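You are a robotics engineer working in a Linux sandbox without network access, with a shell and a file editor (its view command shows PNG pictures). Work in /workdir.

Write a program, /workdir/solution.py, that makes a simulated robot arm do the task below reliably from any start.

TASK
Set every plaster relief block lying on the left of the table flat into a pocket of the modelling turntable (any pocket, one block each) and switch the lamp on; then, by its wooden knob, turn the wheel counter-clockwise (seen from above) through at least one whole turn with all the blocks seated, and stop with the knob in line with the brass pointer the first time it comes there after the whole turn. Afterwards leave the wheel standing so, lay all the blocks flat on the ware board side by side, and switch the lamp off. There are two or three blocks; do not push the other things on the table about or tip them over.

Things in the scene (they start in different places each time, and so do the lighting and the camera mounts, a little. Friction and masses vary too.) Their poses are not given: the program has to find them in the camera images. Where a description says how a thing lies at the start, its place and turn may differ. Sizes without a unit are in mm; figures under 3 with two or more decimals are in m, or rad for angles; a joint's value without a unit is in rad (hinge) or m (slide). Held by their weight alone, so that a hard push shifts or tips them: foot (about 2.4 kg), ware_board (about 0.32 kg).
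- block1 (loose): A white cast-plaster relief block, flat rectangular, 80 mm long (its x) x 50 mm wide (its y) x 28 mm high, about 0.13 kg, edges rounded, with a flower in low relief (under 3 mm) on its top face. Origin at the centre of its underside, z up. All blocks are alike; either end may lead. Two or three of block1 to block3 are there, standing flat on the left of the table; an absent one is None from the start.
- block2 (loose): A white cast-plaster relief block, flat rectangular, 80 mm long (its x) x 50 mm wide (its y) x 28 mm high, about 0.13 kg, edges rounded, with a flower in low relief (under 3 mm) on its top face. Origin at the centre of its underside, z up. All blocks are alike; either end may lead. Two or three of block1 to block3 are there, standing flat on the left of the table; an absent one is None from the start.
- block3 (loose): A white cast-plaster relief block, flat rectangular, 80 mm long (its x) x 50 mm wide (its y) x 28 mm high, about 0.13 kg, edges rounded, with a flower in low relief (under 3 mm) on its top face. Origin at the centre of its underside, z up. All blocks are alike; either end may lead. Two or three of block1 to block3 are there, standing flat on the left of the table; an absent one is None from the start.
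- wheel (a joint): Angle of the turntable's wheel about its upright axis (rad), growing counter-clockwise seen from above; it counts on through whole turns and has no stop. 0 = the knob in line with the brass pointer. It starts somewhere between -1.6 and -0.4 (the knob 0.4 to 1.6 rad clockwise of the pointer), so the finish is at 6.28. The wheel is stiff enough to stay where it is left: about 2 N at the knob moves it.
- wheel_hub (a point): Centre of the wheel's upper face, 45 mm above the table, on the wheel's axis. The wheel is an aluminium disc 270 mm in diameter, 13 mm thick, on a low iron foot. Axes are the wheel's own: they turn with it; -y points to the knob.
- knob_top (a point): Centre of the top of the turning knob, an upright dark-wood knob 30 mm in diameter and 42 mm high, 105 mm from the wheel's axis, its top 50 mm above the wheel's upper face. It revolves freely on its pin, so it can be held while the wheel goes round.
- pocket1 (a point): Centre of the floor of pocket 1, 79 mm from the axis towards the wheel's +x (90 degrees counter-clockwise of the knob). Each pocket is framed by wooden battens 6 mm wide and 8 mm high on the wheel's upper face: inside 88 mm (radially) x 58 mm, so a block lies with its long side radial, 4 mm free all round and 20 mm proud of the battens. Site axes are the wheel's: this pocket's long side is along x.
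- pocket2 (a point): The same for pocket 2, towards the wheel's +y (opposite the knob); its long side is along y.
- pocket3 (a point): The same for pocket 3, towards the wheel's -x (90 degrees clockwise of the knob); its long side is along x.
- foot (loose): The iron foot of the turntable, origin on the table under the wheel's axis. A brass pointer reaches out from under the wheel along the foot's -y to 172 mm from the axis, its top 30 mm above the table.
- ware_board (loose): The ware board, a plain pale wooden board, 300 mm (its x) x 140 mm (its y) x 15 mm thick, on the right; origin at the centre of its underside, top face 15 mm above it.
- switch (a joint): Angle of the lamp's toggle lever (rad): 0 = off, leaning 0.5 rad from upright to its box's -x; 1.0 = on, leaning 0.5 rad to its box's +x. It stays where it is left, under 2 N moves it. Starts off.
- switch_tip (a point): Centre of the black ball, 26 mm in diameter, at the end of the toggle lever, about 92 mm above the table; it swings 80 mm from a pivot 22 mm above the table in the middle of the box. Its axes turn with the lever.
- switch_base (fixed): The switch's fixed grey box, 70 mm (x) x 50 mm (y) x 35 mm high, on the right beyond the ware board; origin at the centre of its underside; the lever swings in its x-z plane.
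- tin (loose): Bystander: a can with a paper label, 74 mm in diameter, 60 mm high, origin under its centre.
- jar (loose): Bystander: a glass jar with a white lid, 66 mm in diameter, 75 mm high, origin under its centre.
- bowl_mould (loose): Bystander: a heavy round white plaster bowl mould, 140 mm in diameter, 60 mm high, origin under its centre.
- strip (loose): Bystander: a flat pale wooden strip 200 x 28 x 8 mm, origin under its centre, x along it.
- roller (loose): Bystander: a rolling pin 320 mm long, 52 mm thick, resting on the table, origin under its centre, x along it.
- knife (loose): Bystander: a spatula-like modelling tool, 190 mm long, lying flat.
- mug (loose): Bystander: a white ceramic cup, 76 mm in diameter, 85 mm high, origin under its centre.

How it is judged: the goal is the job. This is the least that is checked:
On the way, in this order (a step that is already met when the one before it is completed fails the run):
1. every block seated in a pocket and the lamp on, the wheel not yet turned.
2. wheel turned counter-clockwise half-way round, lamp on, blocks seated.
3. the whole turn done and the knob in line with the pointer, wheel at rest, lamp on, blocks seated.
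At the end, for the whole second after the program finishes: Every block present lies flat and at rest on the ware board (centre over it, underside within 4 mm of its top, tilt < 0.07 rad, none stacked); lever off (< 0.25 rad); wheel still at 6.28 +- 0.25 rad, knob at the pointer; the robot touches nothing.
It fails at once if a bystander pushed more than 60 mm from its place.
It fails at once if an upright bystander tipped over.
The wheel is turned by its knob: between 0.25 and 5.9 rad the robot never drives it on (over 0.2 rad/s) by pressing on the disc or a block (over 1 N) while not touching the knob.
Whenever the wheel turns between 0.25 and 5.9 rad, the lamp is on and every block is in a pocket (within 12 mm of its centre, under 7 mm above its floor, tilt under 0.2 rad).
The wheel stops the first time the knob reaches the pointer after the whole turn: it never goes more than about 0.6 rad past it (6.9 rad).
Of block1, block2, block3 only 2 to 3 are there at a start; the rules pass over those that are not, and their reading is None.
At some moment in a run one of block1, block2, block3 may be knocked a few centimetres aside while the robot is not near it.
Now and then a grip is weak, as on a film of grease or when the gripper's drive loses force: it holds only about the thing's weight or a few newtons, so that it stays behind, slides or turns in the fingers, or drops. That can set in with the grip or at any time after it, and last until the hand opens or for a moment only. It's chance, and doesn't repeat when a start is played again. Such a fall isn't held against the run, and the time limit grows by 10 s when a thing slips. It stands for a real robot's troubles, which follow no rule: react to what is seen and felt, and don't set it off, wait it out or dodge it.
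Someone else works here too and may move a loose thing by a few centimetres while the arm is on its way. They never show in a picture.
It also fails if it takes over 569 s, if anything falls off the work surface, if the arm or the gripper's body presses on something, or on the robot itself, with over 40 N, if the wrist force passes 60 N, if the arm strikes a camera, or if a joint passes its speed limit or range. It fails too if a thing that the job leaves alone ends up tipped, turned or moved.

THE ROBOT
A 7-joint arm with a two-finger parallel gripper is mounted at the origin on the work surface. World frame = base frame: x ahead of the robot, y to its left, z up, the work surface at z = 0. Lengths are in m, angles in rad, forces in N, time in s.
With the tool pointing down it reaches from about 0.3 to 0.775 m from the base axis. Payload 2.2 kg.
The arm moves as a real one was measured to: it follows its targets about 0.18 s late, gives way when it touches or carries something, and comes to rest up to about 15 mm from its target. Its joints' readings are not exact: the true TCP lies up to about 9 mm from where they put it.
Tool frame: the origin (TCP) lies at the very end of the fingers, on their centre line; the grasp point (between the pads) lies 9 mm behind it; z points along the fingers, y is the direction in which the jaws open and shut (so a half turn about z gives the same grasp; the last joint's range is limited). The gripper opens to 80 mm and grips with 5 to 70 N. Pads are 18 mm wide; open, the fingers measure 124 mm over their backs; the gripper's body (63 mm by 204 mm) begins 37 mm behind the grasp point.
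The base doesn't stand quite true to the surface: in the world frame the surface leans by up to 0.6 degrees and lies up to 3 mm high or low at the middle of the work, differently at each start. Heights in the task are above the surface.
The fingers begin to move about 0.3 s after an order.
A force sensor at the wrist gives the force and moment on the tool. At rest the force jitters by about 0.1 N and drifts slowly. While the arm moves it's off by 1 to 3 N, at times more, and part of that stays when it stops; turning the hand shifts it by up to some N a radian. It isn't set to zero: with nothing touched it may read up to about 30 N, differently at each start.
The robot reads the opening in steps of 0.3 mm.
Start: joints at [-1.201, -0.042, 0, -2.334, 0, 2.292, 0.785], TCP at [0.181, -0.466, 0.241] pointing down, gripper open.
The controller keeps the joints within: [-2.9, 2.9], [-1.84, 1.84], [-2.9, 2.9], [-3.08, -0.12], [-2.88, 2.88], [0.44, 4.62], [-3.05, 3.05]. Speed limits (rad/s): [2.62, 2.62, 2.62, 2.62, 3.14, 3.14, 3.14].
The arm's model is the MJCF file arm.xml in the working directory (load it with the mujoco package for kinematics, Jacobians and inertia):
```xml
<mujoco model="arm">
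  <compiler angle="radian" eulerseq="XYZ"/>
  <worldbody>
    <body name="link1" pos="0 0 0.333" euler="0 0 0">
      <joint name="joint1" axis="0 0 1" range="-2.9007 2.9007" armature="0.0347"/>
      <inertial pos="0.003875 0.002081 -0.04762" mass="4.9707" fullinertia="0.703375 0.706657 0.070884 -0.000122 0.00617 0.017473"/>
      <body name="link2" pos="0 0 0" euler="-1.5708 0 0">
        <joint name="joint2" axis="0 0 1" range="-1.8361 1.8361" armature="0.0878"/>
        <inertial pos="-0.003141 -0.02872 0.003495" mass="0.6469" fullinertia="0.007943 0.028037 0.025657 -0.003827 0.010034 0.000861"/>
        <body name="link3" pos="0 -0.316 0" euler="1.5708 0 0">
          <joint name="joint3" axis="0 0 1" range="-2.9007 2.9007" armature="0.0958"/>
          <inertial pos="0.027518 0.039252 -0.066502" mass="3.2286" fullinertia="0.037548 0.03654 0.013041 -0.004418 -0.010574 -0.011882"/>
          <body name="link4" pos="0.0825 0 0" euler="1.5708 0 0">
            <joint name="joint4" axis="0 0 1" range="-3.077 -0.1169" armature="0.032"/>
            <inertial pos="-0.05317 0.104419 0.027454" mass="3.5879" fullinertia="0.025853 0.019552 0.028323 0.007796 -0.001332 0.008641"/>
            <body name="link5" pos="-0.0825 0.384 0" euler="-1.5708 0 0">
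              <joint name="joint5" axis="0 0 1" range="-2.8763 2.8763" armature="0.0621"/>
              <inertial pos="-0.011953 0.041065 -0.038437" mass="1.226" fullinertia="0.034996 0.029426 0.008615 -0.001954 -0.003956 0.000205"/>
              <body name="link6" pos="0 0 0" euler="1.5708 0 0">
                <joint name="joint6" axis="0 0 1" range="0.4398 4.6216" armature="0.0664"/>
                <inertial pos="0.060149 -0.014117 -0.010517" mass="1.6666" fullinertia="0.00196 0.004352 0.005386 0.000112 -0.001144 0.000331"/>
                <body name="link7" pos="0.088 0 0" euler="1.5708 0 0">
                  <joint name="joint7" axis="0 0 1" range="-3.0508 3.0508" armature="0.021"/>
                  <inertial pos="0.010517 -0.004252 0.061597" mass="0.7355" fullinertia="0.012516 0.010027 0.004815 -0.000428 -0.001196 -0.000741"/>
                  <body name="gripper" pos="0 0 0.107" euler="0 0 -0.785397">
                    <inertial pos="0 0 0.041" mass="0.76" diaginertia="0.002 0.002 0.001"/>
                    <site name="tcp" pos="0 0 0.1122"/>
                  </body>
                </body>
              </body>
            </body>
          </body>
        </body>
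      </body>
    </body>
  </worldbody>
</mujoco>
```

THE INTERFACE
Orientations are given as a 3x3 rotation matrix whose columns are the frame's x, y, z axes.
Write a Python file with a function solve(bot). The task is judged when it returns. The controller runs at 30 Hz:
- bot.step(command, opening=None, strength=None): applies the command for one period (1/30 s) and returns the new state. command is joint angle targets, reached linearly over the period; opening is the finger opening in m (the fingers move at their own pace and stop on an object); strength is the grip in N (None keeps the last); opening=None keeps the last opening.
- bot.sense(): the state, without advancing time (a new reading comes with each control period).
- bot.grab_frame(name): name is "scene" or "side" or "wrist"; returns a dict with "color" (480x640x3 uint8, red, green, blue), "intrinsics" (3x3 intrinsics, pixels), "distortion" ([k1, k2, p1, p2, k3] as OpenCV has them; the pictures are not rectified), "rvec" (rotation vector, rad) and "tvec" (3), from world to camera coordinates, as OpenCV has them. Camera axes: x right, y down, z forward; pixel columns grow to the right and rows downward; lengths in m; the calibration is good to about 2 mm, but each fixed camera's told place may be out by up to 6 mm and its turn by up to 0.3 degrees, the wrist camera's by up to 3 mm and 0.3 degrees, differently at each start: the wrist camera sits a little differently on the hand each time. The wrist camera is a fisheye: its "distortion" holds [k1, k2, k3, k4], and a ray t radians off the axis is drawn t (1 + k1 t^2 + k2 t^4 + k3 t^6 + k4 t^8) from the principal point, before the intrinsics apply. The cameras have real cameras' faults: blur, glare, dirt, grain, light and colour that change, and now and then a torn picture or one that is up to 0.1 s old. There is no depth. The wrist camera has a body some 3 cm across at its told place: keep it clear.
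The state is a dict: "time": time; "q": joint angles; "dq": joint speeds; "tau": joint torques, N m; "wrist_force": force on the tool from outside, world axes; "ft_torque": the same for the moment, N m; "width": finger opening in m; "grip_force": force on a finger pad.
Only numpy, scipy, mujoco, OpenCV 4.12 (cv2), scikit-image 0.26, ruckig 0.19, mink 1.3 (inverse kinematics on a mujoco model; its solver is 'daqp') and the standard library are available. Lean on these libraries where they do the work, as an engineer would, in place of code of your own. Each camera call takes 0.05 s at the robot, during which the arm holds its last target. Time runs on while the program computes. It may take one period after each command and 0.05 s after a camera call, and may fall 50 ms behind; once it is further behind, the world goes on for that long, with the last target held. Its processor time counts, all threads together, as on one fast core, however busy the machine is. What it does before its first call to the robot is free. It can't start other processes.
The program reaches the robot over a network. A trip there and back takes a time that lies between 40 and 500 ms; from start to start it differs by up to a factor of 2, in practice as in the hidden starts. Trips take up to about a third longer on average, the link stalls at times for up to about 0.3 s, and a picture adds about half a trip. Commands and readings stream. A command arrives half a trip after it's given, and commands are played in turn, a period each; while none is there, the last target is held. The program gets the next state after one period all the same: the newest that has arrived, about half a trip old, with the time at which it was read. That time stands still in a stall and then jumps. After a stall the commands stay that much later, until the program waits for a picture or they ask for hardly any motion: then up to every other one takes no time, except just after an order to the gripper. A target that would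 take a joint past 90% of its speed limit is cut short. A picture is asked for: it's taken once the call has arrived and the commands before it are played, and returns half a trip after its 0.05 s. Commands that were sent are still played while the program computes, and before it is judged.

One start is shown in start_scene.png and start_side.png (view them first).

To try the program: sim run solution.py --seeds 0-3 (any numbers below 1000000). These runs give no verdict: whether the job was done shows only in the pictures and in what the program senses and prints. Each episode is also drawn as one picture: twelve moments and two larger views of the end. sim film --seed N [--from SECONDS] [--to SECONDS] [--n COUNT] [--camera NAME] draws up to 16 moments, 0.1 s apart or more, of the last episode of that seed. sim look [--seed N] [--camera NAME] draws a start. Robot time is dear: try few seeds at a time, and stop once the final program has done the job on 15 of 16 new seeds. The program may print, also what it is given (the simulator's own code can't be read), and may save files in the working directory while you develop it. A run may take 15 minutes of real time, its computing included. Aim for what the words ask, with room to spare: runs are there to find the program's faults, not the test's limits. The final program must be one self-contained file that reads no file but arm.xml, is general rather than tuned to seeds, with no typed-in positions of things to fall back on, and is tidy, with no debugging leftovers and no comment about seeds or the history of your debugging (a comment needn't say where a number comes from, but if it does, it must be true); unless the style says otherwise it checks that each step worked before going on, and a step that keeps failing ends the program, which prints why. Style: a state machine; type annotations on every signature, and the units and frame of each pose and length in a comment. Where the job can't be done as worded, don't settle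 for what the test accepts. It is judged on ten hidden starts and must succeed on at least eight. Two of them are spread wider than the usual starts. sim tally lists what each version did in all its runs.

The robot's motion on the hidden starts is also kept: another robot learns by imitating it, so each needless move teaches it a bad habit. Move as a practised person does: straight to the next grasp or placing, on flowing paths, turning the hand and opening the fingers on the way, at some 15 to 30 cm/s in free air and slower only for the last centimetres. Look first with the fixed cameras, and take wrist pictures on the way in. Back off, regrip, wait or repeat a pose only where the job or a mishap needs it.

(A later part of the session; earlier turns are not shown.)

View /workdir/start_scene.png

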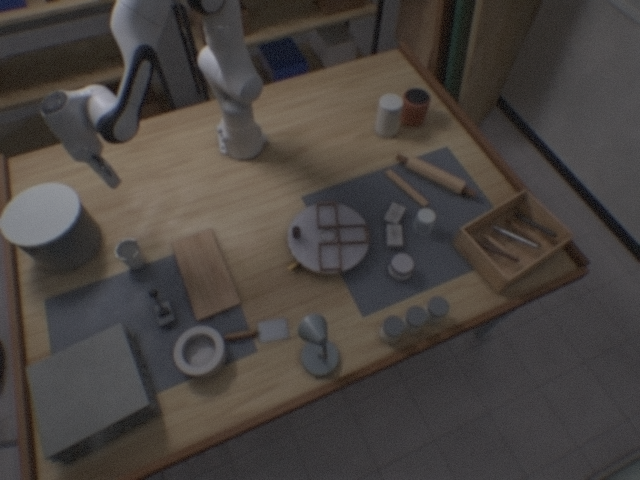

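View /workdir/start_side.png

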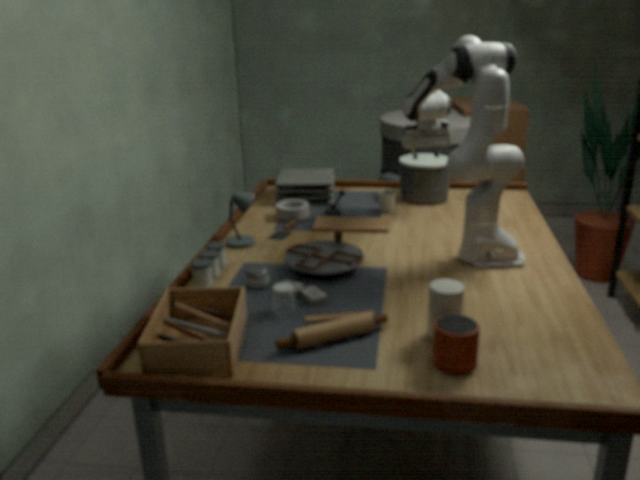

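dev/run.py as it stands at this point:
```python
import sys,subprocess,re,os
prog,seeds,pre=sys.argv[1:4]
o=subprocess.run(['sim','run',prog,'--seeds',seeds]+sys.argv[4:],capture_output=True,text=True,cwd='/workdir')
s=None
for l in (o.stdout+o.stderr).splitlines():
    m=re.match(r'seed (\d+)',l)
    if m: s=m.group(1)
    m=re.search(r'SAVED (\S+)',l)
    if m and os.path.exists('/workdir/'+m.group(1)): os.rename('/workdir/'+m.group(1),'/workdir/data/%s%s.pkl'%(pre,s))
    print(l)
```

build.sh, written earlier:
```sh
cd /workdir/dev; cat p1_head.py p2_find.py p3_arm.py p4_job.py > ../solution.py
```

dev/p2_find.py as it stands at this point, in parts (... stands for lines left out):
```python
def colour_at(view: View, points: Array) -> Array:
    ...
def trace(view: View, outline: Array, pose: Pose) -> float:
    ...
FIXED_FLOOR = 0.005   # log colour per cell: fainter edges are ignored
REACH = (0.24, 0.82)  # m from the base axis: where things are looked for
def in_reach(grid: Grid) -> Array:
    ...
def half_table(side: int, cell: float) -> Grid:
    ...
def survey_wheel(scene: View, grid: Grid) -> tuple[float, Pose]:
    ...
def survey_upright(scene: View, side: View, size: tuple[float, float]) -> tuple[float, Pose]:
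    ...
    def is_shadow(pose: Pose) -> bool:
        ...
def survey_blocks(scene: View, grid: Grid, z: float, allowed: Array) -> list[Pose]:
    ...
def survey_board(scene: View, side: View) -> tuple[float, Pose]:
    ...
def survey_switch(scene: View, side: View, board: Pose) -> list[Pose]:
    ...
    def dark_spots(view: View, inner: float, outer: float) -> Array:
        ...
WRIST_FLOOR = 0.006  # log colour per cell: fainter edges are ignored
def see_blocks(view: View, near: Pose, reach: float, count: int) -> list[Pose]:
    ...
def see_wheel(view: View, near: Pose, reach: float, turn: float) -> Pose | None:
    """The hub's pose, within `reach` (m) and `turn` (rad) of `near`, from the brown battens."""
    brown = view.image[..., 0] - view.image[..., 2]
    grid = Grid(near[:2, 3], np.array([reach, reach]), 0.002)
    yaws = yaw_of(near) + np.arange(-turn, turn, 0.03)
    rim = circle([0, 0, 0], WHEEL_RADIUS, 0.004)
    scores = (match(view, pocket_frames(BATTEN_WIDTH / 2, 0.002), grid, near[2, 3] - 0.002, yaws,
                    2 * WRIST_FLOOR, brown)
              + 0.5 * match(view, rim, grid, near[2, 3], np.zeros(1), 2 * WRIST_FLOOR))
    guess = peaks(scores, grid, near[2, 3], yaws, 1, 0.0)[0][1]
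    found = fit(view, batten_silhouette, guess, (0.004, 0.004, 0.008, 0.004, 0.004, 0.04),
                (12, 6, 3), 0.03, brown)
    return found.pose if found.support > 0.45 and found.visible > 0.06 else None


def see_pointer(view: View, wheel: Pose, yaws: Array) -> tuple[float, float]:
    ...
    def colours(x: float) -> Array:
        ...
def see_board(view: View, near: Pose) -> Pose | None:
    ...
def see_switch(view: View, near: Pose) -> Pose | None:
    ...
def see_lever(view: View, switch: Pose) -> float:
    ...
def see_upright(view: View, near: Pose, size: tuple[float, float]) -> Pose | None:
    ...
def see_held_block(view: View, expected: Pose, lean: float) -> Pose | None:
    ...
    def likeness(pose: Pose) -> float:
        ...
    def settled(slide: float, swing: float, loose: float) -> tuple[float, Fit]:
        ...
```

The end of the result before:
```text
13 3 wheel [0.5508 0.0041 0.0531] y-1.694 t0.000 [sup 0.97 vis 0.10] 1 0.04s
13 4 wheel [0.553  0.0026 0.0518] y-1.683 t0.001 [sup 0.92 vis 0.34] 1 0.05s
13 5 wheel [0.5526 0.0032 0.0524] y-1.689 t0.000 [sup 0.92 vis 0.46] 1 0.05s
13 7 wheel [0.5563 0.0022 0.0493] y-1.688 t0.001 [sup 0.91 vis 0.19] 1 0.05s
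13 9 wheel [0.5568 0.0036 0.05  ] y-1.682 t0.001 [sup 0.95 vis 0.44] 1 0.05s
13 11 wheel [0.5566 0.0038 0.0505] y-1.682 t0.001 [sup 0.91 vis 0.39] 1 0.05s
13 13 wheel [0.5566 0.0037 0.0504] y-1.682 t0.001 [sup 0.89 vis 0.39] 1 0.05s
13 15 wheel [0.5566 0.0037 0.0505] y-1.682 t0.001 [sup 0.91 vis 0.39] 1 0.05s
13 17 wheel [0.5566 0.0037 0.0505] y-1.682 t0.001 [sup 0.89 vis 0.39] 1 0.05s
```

```bash
cd /workdir/dev; sed -i 's/found.support > 0.45 and found.visible > 0.06/found.support > 0.55 and found.visible > 0.06/' p2_find.py; sh build.sh; python run.py dev/rec.py 13,17 r; python show.py 17; python show.py 13
```

```text
seed 13: ran (134.43 s, 3.36 s of it while the program computed)
  peaks (forces smoothed over 0.04 s; joint_speed as a share of its limit): {'wrist_N': 25.65, 'joint_speed': 0.55}; upsets: ['block1 was moved 32 mm at 4.8 s', 'block1 knocked at 60.9 s']
  printed:
    11.8 s, SEAT: the pocket was not seen
    14.4 s, SEAT: the block stopped 9 mm too high
    37.5 s, SEAT: the pocket was not seen
    51.0 s, TURN: a block is not seated in its pocket
    61.5 s, TURN: a block is not seated in its pocket
    82.5 s, LAY: the block slipped out of the fingers
    115.5 s, SWITCH: the hand met something beside the lever
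    119.0 s, SWITCH: the lever stopped at a lean of -0.08 rad
    120.3 s, SWITCH: the hand met something beside the lever
    126.2 s, PICK: the block is not where it was
    128.0 s, SEARCH: the block was not found
    128.8 s, SEARCH: the block was not found
    129.8 s, SEARCH: the block was not found
    130.8 s, SEARCH: the block was not found
    131.7 s, SEARCH: the block was not found
    Giving up: SEARCH keeps failing (the block was not found).
    SAVED data/tmp_1799219606729588666.pkl
seed 17: ran (132.21 s, 3.68 s of it while the program computed)
  peaks (forces smoothed over 0.04 s; joint_speed as a share of its limit): {'wrist_N': 40.05, 'joint_speed': 0.41}; upsets: ['block2 knocked at 49.3 s']
  printed:
    34.8 s, SEAT: the block slipped out of the fingers
    55.6 s, SWITCH: the lever stopped at a lean of -0.60 rad
    113.9 s, SWITCH: the lever stopped at a lean of -0.14 rad
    121.2 s, PICK: the block is not where it was
    123.3 s, SEARCH: the block was not found
    124.5 s, SEARCH: the block was not found
    125.8 s, SEARCH: the block was not found
    127.3 s, SEARCH: the block was not found
    128.6 s, SEARCH: the block was not found
    Giving up: SEARCH keeps failing (the block was not found).
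    SAVED data/tmp_1799219600888788302.pkl
seed 13 drawn, picture: /workdir/pics/film_33_13.png
seed 17 drawn, picture: /workdir/pics/film_33_17.png
2 run
   0.0 k   0 f-1 SURVEY
   2.3 k   0 f 2     survey_blocks [array([0.5925, 0.395 ]), array([0.54 , 0.275]), array([0.4625, 0.335 ])]
   2.3 k   0 f 2 PICK
   7.9 k 115 f 3     fit block_ sup 1.00 vis 1.00 [0.5459 0.2773 0.0085] yaw 1.254 tilt 0.033 tr 0.71
   7.9 k 115 f 3     fit block_ sup 0.97 vis 1.00 [0.4694 0.3383 0.0069] yaw 1.248 tilt 0.010
   7.9 k 115 f 3     fit block_ sup 0.98 vis 1.00 [0.4694 0.3384 0.0069] yaw 1.247 tilt 0.010 tr 0.59
   7.9 k 115 f 3     fit block_ sup 0.58 vis 0.99 [0.5243 0.2837 0.0073] yaw 1.303 tilt 0.002
   7.9 k 115 f 3   descend [0.5454 0.2772 0.0235 1.2538 0.    ]
  10.4 k 187 f 3   grip True w 0.0499 f 35.0 err [ 0.9  0.9 -1.7]
  10.4 k 187 f 3 SEAT
  13.4 k 247 f 4     fit block_ sup 0.87 vis 0.69 [0.5686 0.0565 0.1052] yaw 1.677 tilt 0.017 tr 0.61 tr 0.80
  13.4 k 247 f 4     fit batten sup 1.00 vis 0.15 [ 0.5745 -0.0249  0.0516] yaw -1.452 tilt 0.000
  13.4 k 247 f 4   set_down inhand [-0.0009 -0.0011  0.0131] tilt 0.017
  13.4 k 247 f 4   descend [0.5661 0.0546 0.0638 1.6959 0.    ]
  15.4 k 306 f 4   rest err [2.1 0.3 1.6]
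  15.4 k 306 f 4 PICK
  18.5 k 372 f 5     fit block_ sup 1.00 vis 1.00 [0.4691 0.3384 0.0089] yaw 1.245 tilt 0.032 tr 0.61
  18.5 k 372 f 5     fit block_ sup 0.47 vis 1.00 [0.5235 0.3373 0.0064] yaw 1.354 tilt 0.008
  18.5 k 372 f 5   descend [0.4687 0.3381 0.0239 1.2447 0.    ]
  20.9 k 442 f 5   grip True w 0.0499 f 35.0 err [ 0.9  1.  -1.5]
  20.9 k 442 f 5 SEAT
  24.9 k 533 f 6     fit block_ sup 0.74 vis 0.69 [ 0.5839 -0.104   0.1014] yaw 1.696 tilt 0.024 tr 0.45 tr 0.70
  24.9 k 533 f 6     fit batten sup 0.89 vis 0.46 [ 0.5751 -0.0262  0.0527] yaw -1.453 tilt 0.001
  24.9 k 533 f 6   set_down inhand [-0.0014 -0.0007  0.0142] tilt 0.023
  24.9 k 533 f 6   descend [ 0.5849 -0.1031  0.0663  1.6853  0.    ]
  26.9 k 594 f 6   rest err [ 0.9 -0.  -0.5]
  26.9 k 594 f 6 PICK
  30.8 k 680 f 7     fit block_ sup 0.99 vis 1.00 [0.5978 0.3934 0.0093] yaw 2.408 tilt 0.023 tr 0.69
  30.8 k 680 f 7     fit block_ sup 0.60 vis 0.92 [0.6567 0.4382 0.0045] yaw 2.805 tilt 0.005 tr 0.16
  30.8 k 680 f 7     see_upright [0.6554 0.4698 0.0085]
  30.8 k 680 f 7     see_upright None
  30.8 k 680 f 7   descend [ 0.5908  0.3858  0.0271  2.4076 -0.2   ]
  33.4 k 755 f 7   grip True w 0.0505 f 34.4 err [ 1.7  1.3 -1. ]
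  33.4 k 755 f 7 SEAT
  34.8 k 796 f 7 !! 34.8 s, SEAT: the block slipped out of the fingers
  34.8 k 796 f 7 SEARCH
  37.0 k 834 f 8     fit block_ sup 1.00 vis 1.00 [0.5947 0.387  0.0094] yaw 2.401 tilt 0.010 tr 0.63
  37.0 k 834 f 8     fit block_ sup 0.72 vis 1.00 [0.7258 0.3148 0.008 ] yaw 1.424 tilt 0.013 tr 0.16
  37.0 k 834 f 8     fit block_ sup 0.64 vis 1.00 [0.6682 0.4212 0.0143] yaw 2.921 tilt 0.009 tr 0.14
  37.0 k 834 f 8     fit block_ sup 0.44 vis 1.00 [0.6756 0.4671 0.0166] yaw 0.251 tilt 0.007
  37.0 k 834 f 8     fit block_ sup 0.37 vis 0.71 [0.7416 0.4801 0.0062] yaw 0.131 tilt 0.004
  37.0 k 834 f 8 PICK
  39.2 k 868 f 9     fit block_ sup 0.97 vis 1.00 [0.5935 0.3888 0.0093] yaw 2.399 tilt 0.023 tr 0.68
  39.2 k 868 f 9     fit block_ sup 0.53 vis 0.91 [0.6576 0.4319 0.0068] yaw 2.282 tilt 0.005
  39.2 k 868 f 9     see_upright [0.6569 0.4728 0.0085]
  39.2 k 868 f 9     see_upright None
  39.2 k 868 f 9   descend [ 0.5864  0.3812  0.0271  2.3995 -0.2   ]
  42.0 k 945 f 9   grip True w 0.0505 f 34.4 err [ 1.4  1.8 -1. ]
  42.0 k 945 f 9 SEAT
  45.5 k1027 f10     fit block_ sup 0.82 vis 0.73 [ 0.652  -0.0179  0.0993] yaw -3.021 tilt 0.041 tr 0.31 tr 0.72
  45.5 k1027 f10     fit batten sup 0.89 vis 0.69 [ 0.5731 -0.0281  0.0487] yaw -1.452 tilt 0.003
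  45.5 k1027 f10   set_down inhand [ 0.0012 -0.002   0.0166] tilt 0.049
  45.5 k1027 f10   descend [ 0.6525 -0.0166  0.0649  3.2578  0.    ]
  47.3 k1083 f10   rest err [0.7 0.7 5.9]
  47.3 k1083 f10 SWITCH
  51.3 k1170 f11     fit switch sup 0.81 vis 1.00 [ 0.4777 -0.4763 -0.0002] yaw -0.200 tilt 0.001
  51.3 k1170 f11     see_lever -0.4999999999999999
  51.3 k1170 f11   descend [ 0.4401 -0.4687  0.085   1.3708  0.    ]
  55.6 k1273 f12     see_lever -0.6
  55.6 k1273 f12 !! 55.6 s, SWITCH: the lever stopped at a lean of -0.60 rad
  55.6 k1273 f12 SWITCH
  55.6 k1273 f12   descend [ 0.4335 -0.4673  0.0808  1.3708  0.    ]
  60.5 k1387 f13     see_lever 0.500000000000001
  60.5 k1387 f13 TURN
  63.9 k1461 f14     fit batten sup 0.93 vis 0.63 [ 0.5815 -0.03    0.0515] yaw -1.452 tilt 0.000
  63.9 k1461 f14     fit block_ sup 1.00 vis 0.65 [ 0.6622 -0.0202  0.0538] yaw 0.110 tilt 0.007 tr 0.46
  63.9 k1461 f14     fit block_ sup 0.70 vis 1.00 [ 0.6051 -0.0304  0.0543] yaw 0.258 tilt 0.001
  63.9 k1461 f14     fit block_ sup 0.88 vis 1.00 [0.5668 0.0505 0.0469] yaw 1.692 tilt 0.010 tr 0.47
  63.9 k1461 f14     fit block_ sup 0.59 vis 1.00 [0.5189 0.0365 0.0516] yaw 1.683 tilt 0.004
  63.9 k1461 f14     fit block_ sup 1.00 vis 1.00 [ 0.5917 -0.1091  0.0528] yaw 1.683 tilt 0.031 tr 0.46
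  63.9 k1461 f14     fit block_ sup 0.75 vis 1.00 [ 0.6439 -0.0997  0.0566] yaw 1.592 tilt 0.004
  63.9 k1461 f14     see_pointer (0.8700839384844985, -0.11166178766432155)
  63.9 k1461 f14   descend [ 0.4773 -0.0425  0.0845 -0.049   0.    ]
  67.1 k1552 f14   grip True w 0.0286 f 25.0 err [ 0.4 -0.8 -0.3]
  74.8 k1782 f14   angle 6.303
  74.8 k1782 f14 PICK
  77.2 k1829 f15     fit batten sup 0.96 vis 0.77 [ 0.5791 -0.0302  0.0508] yaw -0.089 tilt 0.003
  77.2 k1829 f15     fit block_ sup 0.92 vis 1.00 [ 0.4995 -0.0271  0.0512] yaw 3.055 tilt 0.024 tr 0.58
  77.2 k1829 f15     fit block_ sup 0.59 vis 1.00 [ 0.5644 -0.0288  0.043 ] yaw 0.023 tilt 0.001
  77.2 k1829 f15   descend [ 0.4991 -0.027   0.0662 -0.0871  0.    ]
  79.7 k1903 f15   grip True w 0.0496 f 35.0 err [ 0.8 -0.2 -0.8]
  79.7 k1903 f15   angle 6.306
  79.7 k1903 f15 LAY
  82.9 k1971 f16     fit block_ sup 0.94 vis 0.69 [ 0.3512 -0.3242  0.1156] yaw 1.658 tilt 0.031 tr 0.55 tr 0.83
  82.9 k1971 f16     fit board_ sup 0.93 vis 0.60 [ 0.4276 -0.3254  0.0039] yaw 0.042 tilt 0.000
  82.9 k1971 f16   set_down inhand [-0.0021 -0.0009  0.0146] tilt 0.023
  82.9 k1971 f16   descend [ 0.3468 -0.3309  0.0329 -1.5233  0.    ]
  85.2 k2040 f16   rest err [-0.2 -1.2  0.4]
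  85.2 k2040 f16 PICK
  89.0 k2124 f17     fit batten sup 0.96 vis 0.86 [ 0.5753 -0.0327  0.0515] yaw -0.090 tilt 0.003
  89.0 k2124 f17     fit block_ sup 0.99 vis 1.00 [0.5821 0.048  0.0517] yaw 1.474 tilt 0.016 tr 0.59
  89.0 k2124 f17     fit block_ sup 0.86 vis 1.00 [ 0.516  -0.0229  0.0626] yaw 3.042 tilt 0.015
  89.0 k2124 f17   descend [ 0.5821  0.0482  0.0667 -1.6672  0.    ]
  91.5 k2196 f17   grip True w 0.0499 f 35.0 err [-0.1 -0.9 -1.8]
  91.5 k2196 f17   angle 6.305
  91.5 k2196 f17 LAY
  95.2 k2278 f18     fit block_ sup 0.78 vis 0.69 [ 0.4265 -0.3271  0.1199] yaw 1.626 tilt 0.010 tr 0.61 tr 0.67
  95.2 k2278 f18     fit board_ sup 0.89 vis 0.75 [ 0.4331 -0.3242  0.0036] yaw 0.044 tilt 0.000
  95.2 k2278 f18     fit block_ sup 1.00 vis 0.67 [ 0.3474 -0.3302  0.0165] yaw 1.603 tilt 0.005 tr 0.52
  95.2 k2278 f18     fit block_ sup 0.66 vis 0.96 [ 0.3427 -0.3726  0.0148] yaw 0.024 tilt 0.008 tr -0.09
  95.2 k2278 f18   set_down inhand [-0.0004 -0.0009  0.0132] tilt 0.006
  95.2 k2278 f18   descend [ 0.4322 -0.3247  0.0304 -1.5313  0.    ]
  97.6 k2346 f18   rest err [ 1.  -0.9  1.4]
  97.6 k2346 f18 PICK
 101.0 k2422 f19     fit batten sup 0.92 vis 0.58 [ 0.5783 -0.0296  0.0497] yaw -0.088 tilt 0.004
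 101.0 k2422 f19     fit block_ sup 0.87 vis 1.00 [ 0.6587 -0.0354  0.052 ] yaw 3.041 tilt 0.007 tr 0.57
 101.0 k2422 f19     fit block_ sup 0.71 vis 1.00 [ 0.6098 -0.0296  0.0517] yaw 3.057 tilt 0.010 tr 0.09
 101.0 k2422 f19   descend [ 0.6587 -0.0353  0.067  -0.1001  0.    ]
 103.5 k2494 f19   grip True w 0.0499 f 35.0 err [ 0.6 -0.5 -1.9]
 103.5 k2494 f19   angle 6.306
 103.5 k2494 f19 LAY
 107.0 k2565 f20     fit block_ sup 0.75 vis 0.69 [ 0.5124 -0.3219  0.1199] yaw 1.616 tilt 0.021 tr 0.52 tr 0.57
 107.0 k2565 f20     fit board_ sup 0.52 vis 0.60 [ 0.433  -0.3306  0.0031] yaw 0.102 tilt 0.000
 107.0 k2565 f20     fit block_ sup 1.00 vis 0.66 [ 0.4339 -0.3246  0.0169] yaw 1.606 tilt 0.003 tr 0.48
 107.0 k2565 f20     fit block_ sup 0.67 vis 0.95 [ 0.4331 -0.3684  0.0183] yaw 0.042 tilt 0.011 tr 0.02
 107.0 k2565 f20   set_down inhand [-0.0003 -0.0008  0.0129] tilt 0.008
 107.0 k2565 f20   descend [ 0.5118 -0.3229  0.0297 -1.4681  0.    ]
 109.4 k2631 f20   rest err [ 0.7 -1.8  2.8]
 109.4 k2631 f20 SWITCH
 109.4 k2631 f20   descend [ 0.5153 -0.4839  0.0849 -1.7708  0.    ]
 113.9 k2739 f21     see_lever -0.13999999999999957
 113.9 k2739 f21 !! 113.9 s, SWITCH: the lever stopped at a lean of -0.14 rad
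 113.9 k2739 f21 SWITCH
 113.9 k2739 f21   descend [ 0.4668 -0.4741  0.094  -1.7708  0.    ]
 117.8 k2826 f22     see_lever -0.45999999999999985
 117.8 k2826 f22 REVIEW
 118.6 k2826 f23     survey_blocks [array([ 0.438 , -0.3131]), array([ 0.3505, -0.3206]), array([ 0.378 , -0.4381]), array([ 0.653 , -0.3306])]
 118.6 k2826 f23 PICK
 121.2 k2871 f24     fit block_ sup 0.93 vis 1.00 [ 0.4959 -0.3847  0.0197] yaw 1.787 tilt 0.015 tr -0.01
 121.2 k2871 f24     fit block_ sup 0.45 vis 0.89 [ 0.4393 -0.328   0.0159] yaw 1.428 tilt 0.002
 121.2 k2871 f24 !! 121.2 s, PICK: the block is not where it was
 121.2 k2871 f24 SEARCH
 123.3 k2903 f25     fit block_ sup 0.94 vis 1.00 [ 0.4339 -0.3251  0.0172] yaw 1.649 tilt 0.014 tr 0.46
 123.3 k2903 f25     fit block_ sup 0.96 vis 1.00 [ 0.4946 -0.3863  0.0186] yaw 1.786 tilt 0.022 tr 0.00
 123.3 k2903 f25     fit block_ sup 0.87 vis 1.00 [ 0.5551 -0.3608  0.0115] yaw 1.616 tilt 0.020 tr 0.06
 123.3 k2903 f25     fit block_ sup 0.90 vis 1.00 [ 0.5353 -0.209   0.0098] yaw 1.497 tilt 0.006 tr 0.02
 123.3 k2903 f25     fit block_ sup 0.59 vis 1.00 [ 0.5355 -0.2908  0.023 ] yaw 0.043 tilt 0.006 tr -0.01
 123.3 k2903 f25     fit block_ sup 0.58 vis 1.00 [ 0.4501 -0.333   0.0605] yaw 1.783 tilt 0.014 tr 0.21
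 123.3 k2903 f25     fit block_ sup 0.84 vis 1.00 [ 0.3727 -0.3415  0.0467] yaw 1.607 tilt 0.007 tr 0.08
 123.3 k2903 f25     fit block_ sup 0.83 vis 1.00 [ 0.5492 -0.3595  0.0431] yaw 1.614 tilt 0.010 tr 0.04
 123.3 k2903 f25     fit block_ sup 0.82 vis 1.00 [ 0.4994 -0.3826  0.0424] yaw 1.785 tilt 0.029 tr 0.03
 123.3 k2903 f25     fit block_ sup 0.77 vis 1.00 [ 0.5143 -0.2299  0.0541] yaw 1.567 tilt 0.016 tr 0.01
 123.3 k2903 f25 !! 123.3 s, SEARCH: the block was not found
 123.3 k2903 f25 SEARCH
 124.5 k2908 f26     fit block_ sup 0.94 vis 1.00 [ 0.4339 -0.3251  0.0172] yaw 1.649 tilt 0.014 tr 0.45
 124.5 k2908 f26     fit block_ sup 0.97 vis 1.00 [ 0.4946 -0.3863  0.0187] yaw 1.786 tilt 0.023 tr 0.00
 124.5 k2908 f26     fit block_ sup 0.85 vis 1.00 [ 0.5551 -0.3608  0.0117] yaw 1.617 tilt 0.021 tr 0.06
 124.5 k2908 f26     fit block_ sup 0.88 vis 1.00 [ 0.5352 -0.2094  0.0101] yaw 1.497 tilt 0.006 tr 0.02
 124.5 k2908 f26     fit block_ sup 0.60 vis 1.00 [ 0.5354 -0.2911  0.0235] yaw 0.041 tilt 0.006 tr -0.01
 124.5 k2908 f26     fit block_ sup 0.58 vis 1.00 [ 0.4502 -0.333   0.0607] yaw 1.785 tilt 0.016 tr 0.21
 124.5 k2908 f26     fit block_ sup 0.79 vis 1.00 [ 0.3727 -0.3415  0.0466] yaw 1.609 tilt 0.007 tr 0.08
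 124.5 k2908 f26     fit block_ sup 0.83 vis 1.00 [ 0.5492 -0.3595  0.0431] yaw 1.614 tilt 0.010 tr 0.04
 124.5 k2908 f26     fit block_ sup 0.77 vis 1.00 [ 0.4994 -0.3827  0.0425] yaw 1.787 tilt 0.029 tr 0.03
 124.5 k2908 f26     fit block_ sup 0.83 vis 1.00 [ 0.5143 -0.2299  0.0539] yaw 1.571 tilt 0.022 tr 0.02
 124.5 k2908 f26 !! 124.5 s, SEARCH: the block was not found
 124.5 k2908 f26 SEARCH
 125.8 k2913 f27     fit block_ sup 0.95 vis 1.00 [ 0.4339 -0.3251  0.0172] yaw 1.648 tilt 0.015 tr 0.46
 125.8 k2913 f27     fit block_ sup 0.97 vis 1.00 [ 0.4946 -0.3863  0.0187] yaw 1.786 tilt 0.023 tr 0.00
 125.8 k2913 f27     fit block_ sup 0.85 vis 1.00 [ 0.555  -0.3609  0.0118] yaw 1.618 tilt 0.022 tr 0.06
 125.8 k2913 f27     fit block_ sup 0.90 vis 1.00 [ 0.5353 -0.2092  0.01  ] yaw 1.496 tilt 0.006 tr 0.02
 125.8 k2913 f27     fit block_ sup 0.62 vis 1.00 [ 0.5352 -0.2916  0.0247] yaw 0.040 tilt 0.005 tr -0.01
 125.8 k2913 f27     fit block_ sup 0.58 vis 1.00 [ 0.4502 -0.3329  0.0608] yaw 1.788 tilt 0.013 tr 0.20
 125.8 k2913 f27     fit block_ sup 0.95 vis 1.00 [ 0.3736 -0.3416  0.0474] yaw 1.606 tilt 0.016 tr 0.06
 125.8 k2913 f27     fit block_ sup 0.84 vis 1.00 [ 0.5492 -0.3595  0.0431] yaw 1.614 tilt 0.009 tr 0.04
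 125.8 k2913 f27     fit block_ sup 0.82 vis 1.00 [ 0.4989 -0.3815  0.0398] yaw 1.780 tilt 0.016 tr 0.02
 125.8 k2913 f27     fit block_ sup 0.81 vis 1.00 [ 0.5144 -0.2301  0.0542] yaw 1.569 tilt 0.019 tr 0.02
 125.8 k2913 f27 !! 125.8 s, SEARCH: the block was not found
 125.8 k2913 f27 SEARCH
 127.3 k2918 f28     fit block_ sup 0.94 vis 1.00 [ 0.4339 -0.3251  0.0172] yaw 1.648 tilt 0.014 tr 0.45
 127.3 k2918 f28     fit block_ sup 0.97 vis 1.00 [ 0.4946 -0.3863  0.0187] yaw 1.786 tilt 0.023 tr 0.00
 127.3 k2918 f28     fit block_ sup 0.85 vis 1.00 [ 0.5551 -0.3608  0.0117] yaw 1.619 tilt 0.020 tr 0.06
 127.3 k2918 f28     fit block_ sup 0.94 vis 1.00 [ 0.5354 -0.2089  0.0097] yaw 1.505 tilt 0.005 tr 0.02
< truncated lines 210-309 >
...535 -0.0063  0.1037] yaw 3.023 tilt 0.284 tr -0.05 tr 0.34
  57.4 k1321 f18     fit block_ sup 0.68 vis 0.58 [ 0.636  -0.0047  0.0994] yaw 3.021 tilt 0.067 tr -0.06 tr 0.59
  57.4 k1321 f18     fit block_ sup 0.69 vis 0.58 [ 0.6317 -0.0034  0.0987] yaw 3.013 tilt 0.209 tr 0.15 tr 0.57
  57.4 k1321 f18     fit block_ sup 0.65 vis 0.56 [ 0.639  -0.005   0.1012] yaw 3.018 tilt 0.140 tr -0.04 tr 0.42
  57.4 k1321 f18     fit block_ sup 0.77 vis 0.62 [ 0.6315 -0.0042  0.0993] yaw 3.020 tilt 0.080 tr 0.30 tr 0.61
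  57.4 k1321 f18     fit block_ sup 0.70 vis 0.62 [ 0.628  -0.0031  0.0983] yaw 3.012 tilt 0.180 tr 0.07 tr 0.54
  57.4 k1321 f18     fit block_ sup 0.84 vis 0.59 [ 0.6368 -0.0042  0.1025] yaw 3.010 tilt 0.293 tr 0.25 tr 0.68
  57.4 k1321 f18     fit block_ sup 0.73 vis 0.67 [ 0.6236 -0.0032  0.0985] yaw 3.024 tilt 0.063 tr -0.10 tr 0.31
  57.4 k1321 f18     fit block_ sup 0.73 vis 0.70 [ 0.6185 -0.0019  0.1002] yaw 3.018 tilt 0.110 tr -0.02 tr 0.43
  57.4 k1321 f18     fit block_ sup 0.71 vis 0.68 [ 0.623  -0.0031  0.0988] yaw 3.023 tilt 0.089 tr -0.12 tr 0.27
  57.4 k1321 f18     fit block_ sup 0.74 vis 0.75 [ 0.6158 -0.0023  0.0979] yaw 3.027 tilt 0.059 tr 0.23 tr 0.54
  57.4 k1321 f18     fit block_ sup 0.61 vis 0.71 [ 0.6102 -0.0015  0.1067] yaw 3.029 tilt 0.255 tr 0.07 tr 0.21
  57.4 k1321 f18     fit block_ sup 0.66 vis 0.74 [ 0.6154 -0.0022  0.0983] yaw 3.028 tilt 0.100 tr 0.14 tr 0.54
  57.4 k1321 f18     fit batten sup 0.88 vis 0.69 [0.5536 0.0044 0.0476] yaw -1.694 tilt 0.003
  57.4 k1321 f18   set_down inhand [-0.0015  0.0004  0.0129] tilt 0.086
  57.4 k1321 f18   descend [ 0.6305 -0.0055  0.0622  3.0203  0.    ]
  59.1 k1370 f18   rest err [0.9 0.3 5.8]
  59.1 k1370 f18 TURN
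  61.5 k1422 f19     fit batten sup 0.93 vis 0.74 [0.5533 0.0028 0.0504] yaw -1.688 tilt 0.000
  61.5 k1422 f19     fit block_ sup 0.97 vis 1.00 [ 0.548  -0.0766  0.05  ] yaw 1.451 tilt 0.015 tr 0.39
  61.5 k1422 f19     fit block_ sup 0.66 vis 0.79 [ 0.5934 -0.0784  0.0526] yaw 1.338 tilt 0.004 tr 0.08
  61.5 k1422 f19     fit block_ sup 1.00 vis 1.00 [ 0.6316 -0.0068  0.0538] yaw 3.010 tilt 0.006 tr 0.31
  61.5 k1422 f19     fit block_ sup 0.58 vis 1.00 [0.6249 0.0493 0.0531] yaw 3.009 tilt 0.010
  61.5 k1422 f19     fit block_ sup 1.00 vis 1.00 [0.5677 0.0862 0.0495] yaw 1.445 tilt 0.014 tr 0.43
  61.5 k1422 f19     fit block_ sup 0.65 vis 1.00 [0.6086 0.0652 0.0568] yaw 1.492 tilt 0.007 tr 0.07
  61.5 k1422 f19 !! 61.5 s, TURN: a block is not seated in its pocket
  61.5 k1422 f19 PICK
  64.1 k1477 f20     fit block_ sup 1.00 vis 1.00 [0.5683 0.0876 0.0505] yaw 1.452 tilt 0.015 tr 0.68
  64.1 k1477 f20     fit block_ sup 0.85 vis 1.00 [0.6241 0.0865 0.0482] yaw 1.447 tilt 0.012 tr 0.08
  64.1 k1477 f20     see_upright None
  64.1 k1477 f20     fit batten sup 0.90 vis 0.53 [0.5563 0.005  0.0495] yaw -1.695 tilt 0.002
  64.1 k1477 f20 TURN
  66.1 k1514 f21     fit batten sup 0.98 vis 0.88 [0.5577 0.0039 0.053 ] yaw -1.694 tilt 0.000
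  66.1 k1514 f21     fit block_ sup 0.99 vis 1.00 [ 0.5507 -0.077   0.0496] yaw 1.444 tilt 0.003 tr 0.40
  66.1 k1514 f21     fit block_ sup 0.55 vis 1.00 [ 0.6012 -0.0618  0.0608] yaw 1.418 tilt 0.005
  66.1 k1514 f21     fit block_ sup 0.99 vis 1.00 [ 0.6378 -0.0067  0.051 ] yaw 3.004 tilt 0.007 tr 0.41
  66.1 k1514 f21     fit block_ sup 0.48 vis 0.92 [ 0.6186 -0.0643  0.0484] yaw 2.984 tilt 0.010
  66.1 k1514 f21     fit block_ sup 0.99 vis 1.00 [0.5702 0.0857 0.0514] yaw 1.443 tilt 0.020 tr 0.52
  66.1 k1514 f21     fit block_ sup 0.77 vis 1.00 [0.6306 0.0763 0.042 ] yaw 1.448 tilt 0.002
  66.1 k1514 f21     see_pointer (0.4196606747509948, -0.18436191946640035)
  66.1 k1514 f21   descend [0.4535 0.0169 0.086  1.5797 0.    ]
  69.2 k1601 f21   grip True w 0.0286 f 25.0 err [-1.  -0.3 -1. ]
  76.7 k1827 f21   angle 6.291
  76.7 k1827 f21 PICK
  79.1 k1880 f22     fit batten sup 0.94 vis 0.48 [0.5586 0.0019 0.0497] yaw -0.181 tilt 0.001
  79.1 k1880 f22     fit block_ sup 0.95 vis 1.00 [0.5728 0.0803 0.0499] yaw 1.384 tilt 0.011 tr 0.65
  79.1 k1880 f22     fit block_ sup 0.78 vis 1.00 [0.5622 0.0333 0.0517] yaw 1.358 tilt 0.021 tr 0.16
  79.1 k1880 f22   descend [0.5727 0.0801 0.0649 1.3836 0.    ]
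  81.4 k1948 f22   grip True w 0.0499 f 35.0 err [ 0.9  0.1 -1.5]
  81.4 k1948 f22   angle 6.286
  81.4 k1948 f22 LAY
  82.5 k1982 f22 !! 82.5 s, LAY: the block slipped out of the fingers
  82.5 k1982 f22 SEARCH
  84.3 k2015 f23     fit block_ sup 0.90 vis 1.00 [0.5739 0.0763 0.0479] yaw 1.392 tilt 0.003 tr 0.49
  84.3 k2015 f23     fit block_ sup 0.70 vis 1.00 [ 0.5585 -0.0039  0.012 ] yaw 2.913 tilt 0.012 tr 0.20
  84.3 k2015 f23     fit block_ sup 0.52 vis 0.82 [ 0.6482 -0.0395  0.0166] yaw 2.949 tilt 0.005
  84.3 k2015 f23     fit block_ sup 0.81 vis 1.00 [0.4938 0.0738 0.0223] yaw 2.955 tilt 0.004 tr 0.03
  84.3 k2015 f23     fit block_ sup 0.66 vis 1.00 [0.6533 0.0349 0.0062] yaw -0.126 tilt 0.006 tr 0.04
  84.3 k2015 f23 PICK
  85.8 k2043 f24     fit block_ sup 0.93 vis 1.00 [0.5735 0.0801 0.05  ] yaw 1.389 tilt 0.014 tr 0.65
  85.8 k2043 f24     fit block_ sup 0.75 vis 1.00 [0.5618 0.0267 0.0514] yaw 1.346 tilt 0.007 tr 0.15
  85.8 k2043 f24     see_upright None
  85.8 k2043 f24     fit batten sup 0.84 vis 0.59 [0.5587 0.001  0.0492] yaw -0.179 tilt 0.001
  85.8 k2043 f24   descend [0.5734 0.08   0.068  1.3895 0.    ]
  88.0 k2108 f24   grip True w 0.0496 f 35.0 err [ 0.5  0.9 -1.3]
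  88.0 k2108 f24   angle 6.288
  88.0 k2108 f24 LAY
  91.2 k2184 f25     fit block_ sup 0.97 vis 0.73 [ 0.4198 -0.2412  0.1123] yaw 1.660 tilt 0.006 tr 0.50 tr 0.87
  91.2 k2184 f25     fit board_ sup 0.88 vis 0.57 [ 0.5093 -0.2374  0.0069] yaw 0.086 tilt 0.000
  91.2 k2184 f25   set_down inhand [-0.0002  0.0009  0.0169] tilt 0.005
  91.2 k2184 f25   descend [ 0.4287 -0.2441  0.0374  1.6593  0.    ]
  93.4 k2245 f25   rest err [0.6 0.4 0.2]
  93.4 k2245 f25 PICK
  96.1 k2308 f26     fit batten sup 0.93 vis 0.54 [0.5557 0.0011 0.0512] yaw -0.181 tilt 0.004
  96.1 k2308 f26     fit block_ sup 0.86 vis 1.00 [0.4767 0.0179 0.0477] yaw 2.956 tilt 0.030 tr 0.45
  96.1 k2308 f26     fit block_ sup 0.83 vis 1.00 [0.5201 0.0075 0.0516] yaw 2.906 tilt 0.015 tr 0.12
  96.1 k2308 f26   descend [0.4764 0.0181 0.0627 2.9557 0.    ]
  98.6 k2375 f26   grip True w 0.0499 f 35.0 err [-0.2  0.3 -1. ]
  98.6 k2375 f26   angle 6.286
  98.6 k2375 f26 LAY
 101.4 k2441 f27     fit block_ sup 1.00 vis 0.62 [ 0.5103 -0.235   0.125 ] yaw 1.651 tilt 0.023 tr 0.46 tr 0.87
 101.4 k2441 f27     fit board_ sup 0.93 vis 0.75 [ 0.5103 -0.2364  0.0049] yaw 0.087 tilt 0.000
 101.4 k2441 f27     fit block_ sup 0.97 vis 1.00 [ 0.431  -0.2452  0.0175] yaw 1.654 tilt 0.009 tr 0.50
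 101.4 k2441 f27     fit block_ sup 0.54 vis 1.00 [ 0.389  -0.2416  0.0298] yaw 1.647 tilt 0.005
 101.4 k2441 f27   set_down inhand [0.0023 0.0009 0.0111] tilt 0.025
 101.4 k2441 f27   descend [ 0.5095 -0.2387  0.0305  1.6574  0.    ]
 103.6 k2504 f27   rest err [1.  0.2 1. ]
 103.6 k2504 f27 PICK
 106.5 k2570 f28     fit batten sup 0.98 vis 0.81 [0.5563 0.0014 0.0482] yaw -0.180 tilt 0.002
 106.5 k2570 f28     fit block_ sup 0.98 vis 1.00 [ 0.6354 -0.01    0.051 ] yaw 2.958 tilt 0.017 tr 0.45
 106.5 k2570 f28     fit block_ sup 0.94 vis 1.00 [0.5686 0.0605 0.0506] yaw 1.392 tilt 0.006
 106.5 k2570 f28   descend [ 0.6355 -0.0103  0.066   2.9585  0.    ]
 108.9 k2637 f28   grip True w 0.0499 f 35.0 err [-0.1  0.7 -2.2]
 108.9 k2637 f28   angle 6.288
 108.9 k2637 f28 LAY
 111.6 k2697 f29     fit block_ sup 0.99 vis 0.62 [ 0.5903 -0.2282  0.1196] yaw 1.650 tilt 0.005 tr 0.48 tr 0.87
 111.6 k2697 f29     fit board_ sup 0.80 vis 0.81 [ 0.5314 -0.2337  0.0047] yaw 0.085 tilt 0.000
 111.6 k2697 f29     fit block_ sup 0.99 vis 1.00 [ 0.5123 -0.2369  0.0185] yaw 1.656 tilt 0.010 tr 0.44
 111.6 k2697 f29     fit block_ sup 0.70 vis 0.66 [ 0.5631 -0.2262  0.0273] yaw 1.662 tilt 0.012 tr 0.04
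 111.6 k2697 f29   set_down inhand [0.0011 0.0009 0.0133] tilt 0.007
 111.6 k2697 f29   descend [ 0.6103 -0.228   0.0318  1.6566  0.    ]
 113.7 k2757 f29   rest err [1.  0.9 1.8]
 113.7 k2757 f29 SWITCH
 113.7 k2757 f29   descend [ 0.6362 -0.4057  0.0882  1.3798  0.    ]
 115.5 k2810 f29 !! 115.5 s, SWITCH: the hand met something beside the lever
 115.5 k2810 f29 SWITCH
 115.5 k2810 f29   descend [ 0.6362 -0.4057  0.0882  1.3798  0.    ]
 119.0 k2895 f30     see_lever -0.07999999999999952
 119.0 k2895 f30 !! 119.0 s, SWITCH: the lever stopped at a lean of -0.08 rad
 119.0 k2895 f30 SWITCH
 119.0 k2895 f30   descend [ 0.5922 -0.3972  0.0977  1.3798  0.    ]
 120.3 k2937 f30 !! 120.3 s, SWITCH: the hand met something beside the lever
 120.3 k2937 f30 SWITCH
 120.3 k2937 f30   descend [ 0.5922 -0.3972  0.0977  1.3798  0.    ]
 123.4 k3008 f31     see_lever -0.35999999999999976
 123.4 k3008 f31 REVIEW
 123.9 k3008 f32     survey_blocks [array([ 0.5064, -0.2312]), array([ 0.4264, -0.2387]), array([ 0.4939, -0.3537])]
 123.9 k3008 f32 PICK
 126.2 k3055 f33     fit block_ sup 1.00 vis 0.95 [ 0.6151 -0.2788  0.0191] yaw 0.784 tilt 0.008 tr 0.00
 126.2 k3055 f33     fit block_ sup 0.86 vis 1.00 [ 0.6044 -0.1816  0.0259] yaw 0.080 tilt 0.002 tr -0.04
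 126.2 k3055 f33 !! 126.2 s, PICK: the block is not where it was
 126.2 k3055 f33 SEARCH
 128.0 k3087 f34     fit block_ sup 0.92 vis 1.00 [ 0.5125 -0.2377  0.0174] yaw 1.652 tilt 0.007 tr 0.33
 128.0 k3087 f34     fit block_ sup 1.00 vis 1.00 [ 0.6159 -0.2802  0.018 ] yaw 0.787 tilt 0.016 tr 0.00
 128.0 k3087 f34     fit block_ sup 0.79 vis 1.00 [ 0.709  -0.1814  0.0098] yaw 1.565 tilt 0.012 tr -0.00
 128.0 k3087 f34     fit block_ sup 0.68 vis 1.00 [ 0.5001 -0.1488  0.0008] yaw 2.926 tilt 0.008 tr 0.03
 128.0 k3087 f34     fit block_ sup 0.61 vis 1.00 [ 0.5927 -0.1536  0.0024] yaw 0.094 tilt 0.001 tr 0.04
 128.0 k3087 f34     fit block_ sup 0.97 vis 1.00 [ 0.5188 -0.231   0.032 ] yaw 1.651 tilt 0.013 tr 0.16
 128.0 k3087 f34     fit block_ sup 0.91 vis 1.00 [ 0.4605 -0.2373  0.0561] yaw 1.648 tilt 0.008
 128.0 k3087 f34     fit block_ sup 0.93 vis 1.00 [ 0.6115 -0.2729  0.0333] yaw 0.793 tilt 0.011 tr 0.01
 128.0 k3087 f34     fit block_ sup 0.75 vis 1.00 [ 0.5912 -0.1579  0.0569] yaw 0.063 tilt 0.000 tr 0.00
 128.0 k3087 f34     fit block_ sup 0.94 vis 0.71 [ 0.7052 -0.1048  0.0662] yaw 1.580 tilt 0.008 tr 0.01
 128.0 k3087 f34 !! 128.0 s, SEARCH: the block was not found
 128.0 k3087 f34 SEARCH
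 128.8 k3092 f35     fit block_ sup 0.92 vis 1.00 [ 0.5125 -0.2377  0.0174] yaw 1.651 tilt 0.007 tr 0.33
 128.8 k3092 f35     fit block_ sup 1.00 vis 1.00 [ 0.6159 -0.2802  0.018 ] yaw 0.787 tilt 0.016 tr 0.00
 128.8 k3092 f35     fit block_ sup 0.77 vis 1.00 [ 0.709  -0.1814  0.0098] yaw 1.565 tilt 0.012 tr -0.00
 128.8 k3092 f35     fit block_ sup 0.68 vis 1.00 [ 0.5001 -0.1488  0.0008] yaw 2.927 tilt 0.008 tr 0.03
 128.8 k3092 f35     fit block_ sup 0.62 vis 1.00 [ 0.5927 -0.1535  0.0027] yaw 0.095 tilt 0.001 tr 0.04
 128.8 k3092 f35     fit block_ sup 0.97 vis 1.00 [ 0.5188 -0.231   0.032 ] yaw 1.650 tilt 0.013 tr 0.16
 128.8 k3092 f35     fit block_ sup 0.91 vis 1.00 [ 0.4605 -0.2373  0.0561] yaw 1.648 tilt 0.008
 128.8 k3092 f35     fit block_ sup 0.92 vis 1.00 [ 0.6115 -0.2729  0.0333] yaw 0.792 tilt 0.010 tr 0.01
 128.8 k3092 f35     fit block_ sup 0.75 vis 1.00 [ 0.5912 -0.1579  0.0571] yaw 0.061 tilt 0.001 tr 0.00
 128.8 k3092 f35     fit block_ sup 0.94 vis 0.71 [ 0.7052 -0.1048  0.0662] yaw 1.580 tilt 0.008 tr 0.01
 128.8 k3092 f35 !! 128.8 s, SEARCH: the block was not found
 128.8 k3092 f35 SEARCH
 129.8 k3097 f36     fit block_ sup 0.92 vis 1.00 [ 0.5125 -0.2377  0.0174] yaw 1.652 tilt 0.007 tr 0.33
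 129.8 k3097 f36     fit block_ sup 1.00 vis 1.00 [ 0.6159 -0.2802  0.018 ] yaw 0.787 tilt 0.016 tr 0.00
 129.8 k3097 f36     fit block_ sup 0.78 vis 1.00 [ 0.709  -0.1814  0.0098] yaw 1.565 tilt 0.012 tr -0.00
 129.8 k3097 f36     fit block_ sup 0.67 vis 1.00 [ 0.5001 -0.1488  0.0009] yaw 2.925 tilt 0.008 tr 0.03
 129.8 k3097 f36     fit block_ sup 0.62 vis 1.00 [ 0.5927 -0.1536  0.0022] yaw 0.094 tilt 0.001 tr 0.04
 129.8 k3097 f36     fit block_ sup 0.97 vis 1.00 [ 0.5188 -0.231   0.032 ] yaw 1.650 tilt 0.013 tr 0.16
 129.8 k3097 f36     fit block_ sup 0.91 vis 1.00 [ 0.4605 -0.2374  0.056 ] yaw 1.647 tilt 0.007
 129.8 k3097 f36     fit block_ sup 0.92 vis 1.00 [ 0.6115 -0.2729  0.0332] yaw 0.792 tilt 0.011 tr 0.01
 129.8 k3097 f36     fit block_ sup 0.75 vis 1.00 [ 0.5912 -0.1579  0.0567] yaw 0.063 tilt 0.000 tr 0.00
 129.8 k3097 f36     fit block_ sup 0.93 vis 0.71 [ 0.7052 -0.1049  0.0662] yaw 1.582 tilt 0.009 tr 0.01
 129.8 k3097 f36 !! 129.8 s, SEARCH: the block was not found
 129.8 k3097 f36 SEARCH
 130.8 k3102 f37     fit block_ sup 0.92 vis 1.00 [ 0.5125 -0.2377  0.0174] yaw 1.652 tilt 0.007 tr 0.33
 130.8 k3102 f37     fit block_ sup 1.00 vis 1.00 [ 0.6159 -0.2802  0.018 ] yaw 0.787 tilt 0.016 tr 0.00
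 130.8 k3102 f37     fit block_ sup 0.78 vis 1.00 [ 0.709  -0.1814  0.0098] yaw 1.565 tilt 0.012 tr -0.00
 130.8 k3102 f37     fit block_ sup 0.70 vis 1.00 [ 0.5001 -0.1487  0.0009] yaw 2.924 tilt 0.008 tr 0.03
 130.8 k3102 f37     fit block_ sup 0.63 vis 1.00 [ 0.5927 -0.1536  0.0024] yaw 0.094 tilt 0.001 tr 0.04
 130.8 k3102 f37     fit block_ sup 0.97 vis 1.00 [ 0.5188 -0.231   0.032 ] yaw 1.650 tilt 0.013 tr 0.16
 130.8 k3102 f37     fit block_ sup 0.92 vis 1.00 [ 0.4605 -0.2374  0.056 ] yaw 1.648 tilt 0.008
 130.8 k3102 f37     fit block_ sup 0.92 vis 1.00 [ 0.6115 -0.2728  0.0334] yaw 0.792 tilt 0.007 tr 0.01
 130.8 k3102 f37     fit block_ sup 0.75 vis 1.00 [ 0.5912 -0.1579  0.0571] yaw 0.063 tilt 0.001 tr 0.00
 130.8 k3102 f37     fit block_ sup 0.92 vis 0.71 [ 0.7052 -0.1049  0.0662] yaw 1.582 tilt 0.008 tr 0.01
 130.8 k3102 f37 !! 130.8 s, SEARCH: the block was not found
 130.8 k3102 f37 SEARCH
 131.7 k3107 f38     fit block_ sup 0.93 vis 1.00 [ 0.5125 -0.2377  0.0174] yaw 1.652 tilt 0.007 tr 0.33
 131.7 k3107 f38     fit block_ sup 1.00 vis 1.00 [ 0.6159 -0.2802  0.018 ] yaw 0.787 tilt 0.015 tr 0.00
 131.7 k3107 f38     fit block_ sup 0.79 vis 1.00 [ 0.709  -0.1814  0.0098] yaw 1.565 tilt 0.012 tr -0.00
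 131.7 k3107 f38     fit block_ sup 0.68 vis 1.00 [ 0.5001 -0.1488  0.0008] yaw 2.928 tilt 0.007 tr 0.03
 131.7 k3107 f38     fit block_ sup 0.62 vis 1.00 [ 0.5927 -0.1536  0.0025] yaw 0.094 tilt 0.001 tr 0.04
 131.7 k3107 f38     fit block_ sup 0.97 vis 1.00 [ 0.5188 -0.231   0.032 ] yaw 1.650 tilt 0.013 tr 0.16
 131.7 k3107 f38     fit block_ sup 0.92 vis 1.00 [ 0.4605 -0.2373  0.0561] yaw 1.647 tilt 0.007
 131.7 k3107 f38     fit block_ sup 0.92 vis 1.00 [ 0.6114 -0.2728  0.0334] yaw 0.793 tilt 0.010 tr 0.01
 131.7 k3107 f38     fit block_ sup 0.75 vis 1.00 [ 0.5912 -0.1579  0.0571] yaw 0.062 tilt 0.001 tr 0.00
 131.7 k3107 f38     fit block_ sup 0.95 vis 0.71 [ 0.7052 -0.1048  0.0663] yaw 1.580 tilt 0.008 tr 0.01
 131.7 k3107 f38 !! 131.7 s, SEARCH: the block was not found
 131.7 k3107 f38 !! Giving up: SEARCH keeps failing (the block was not found).
```

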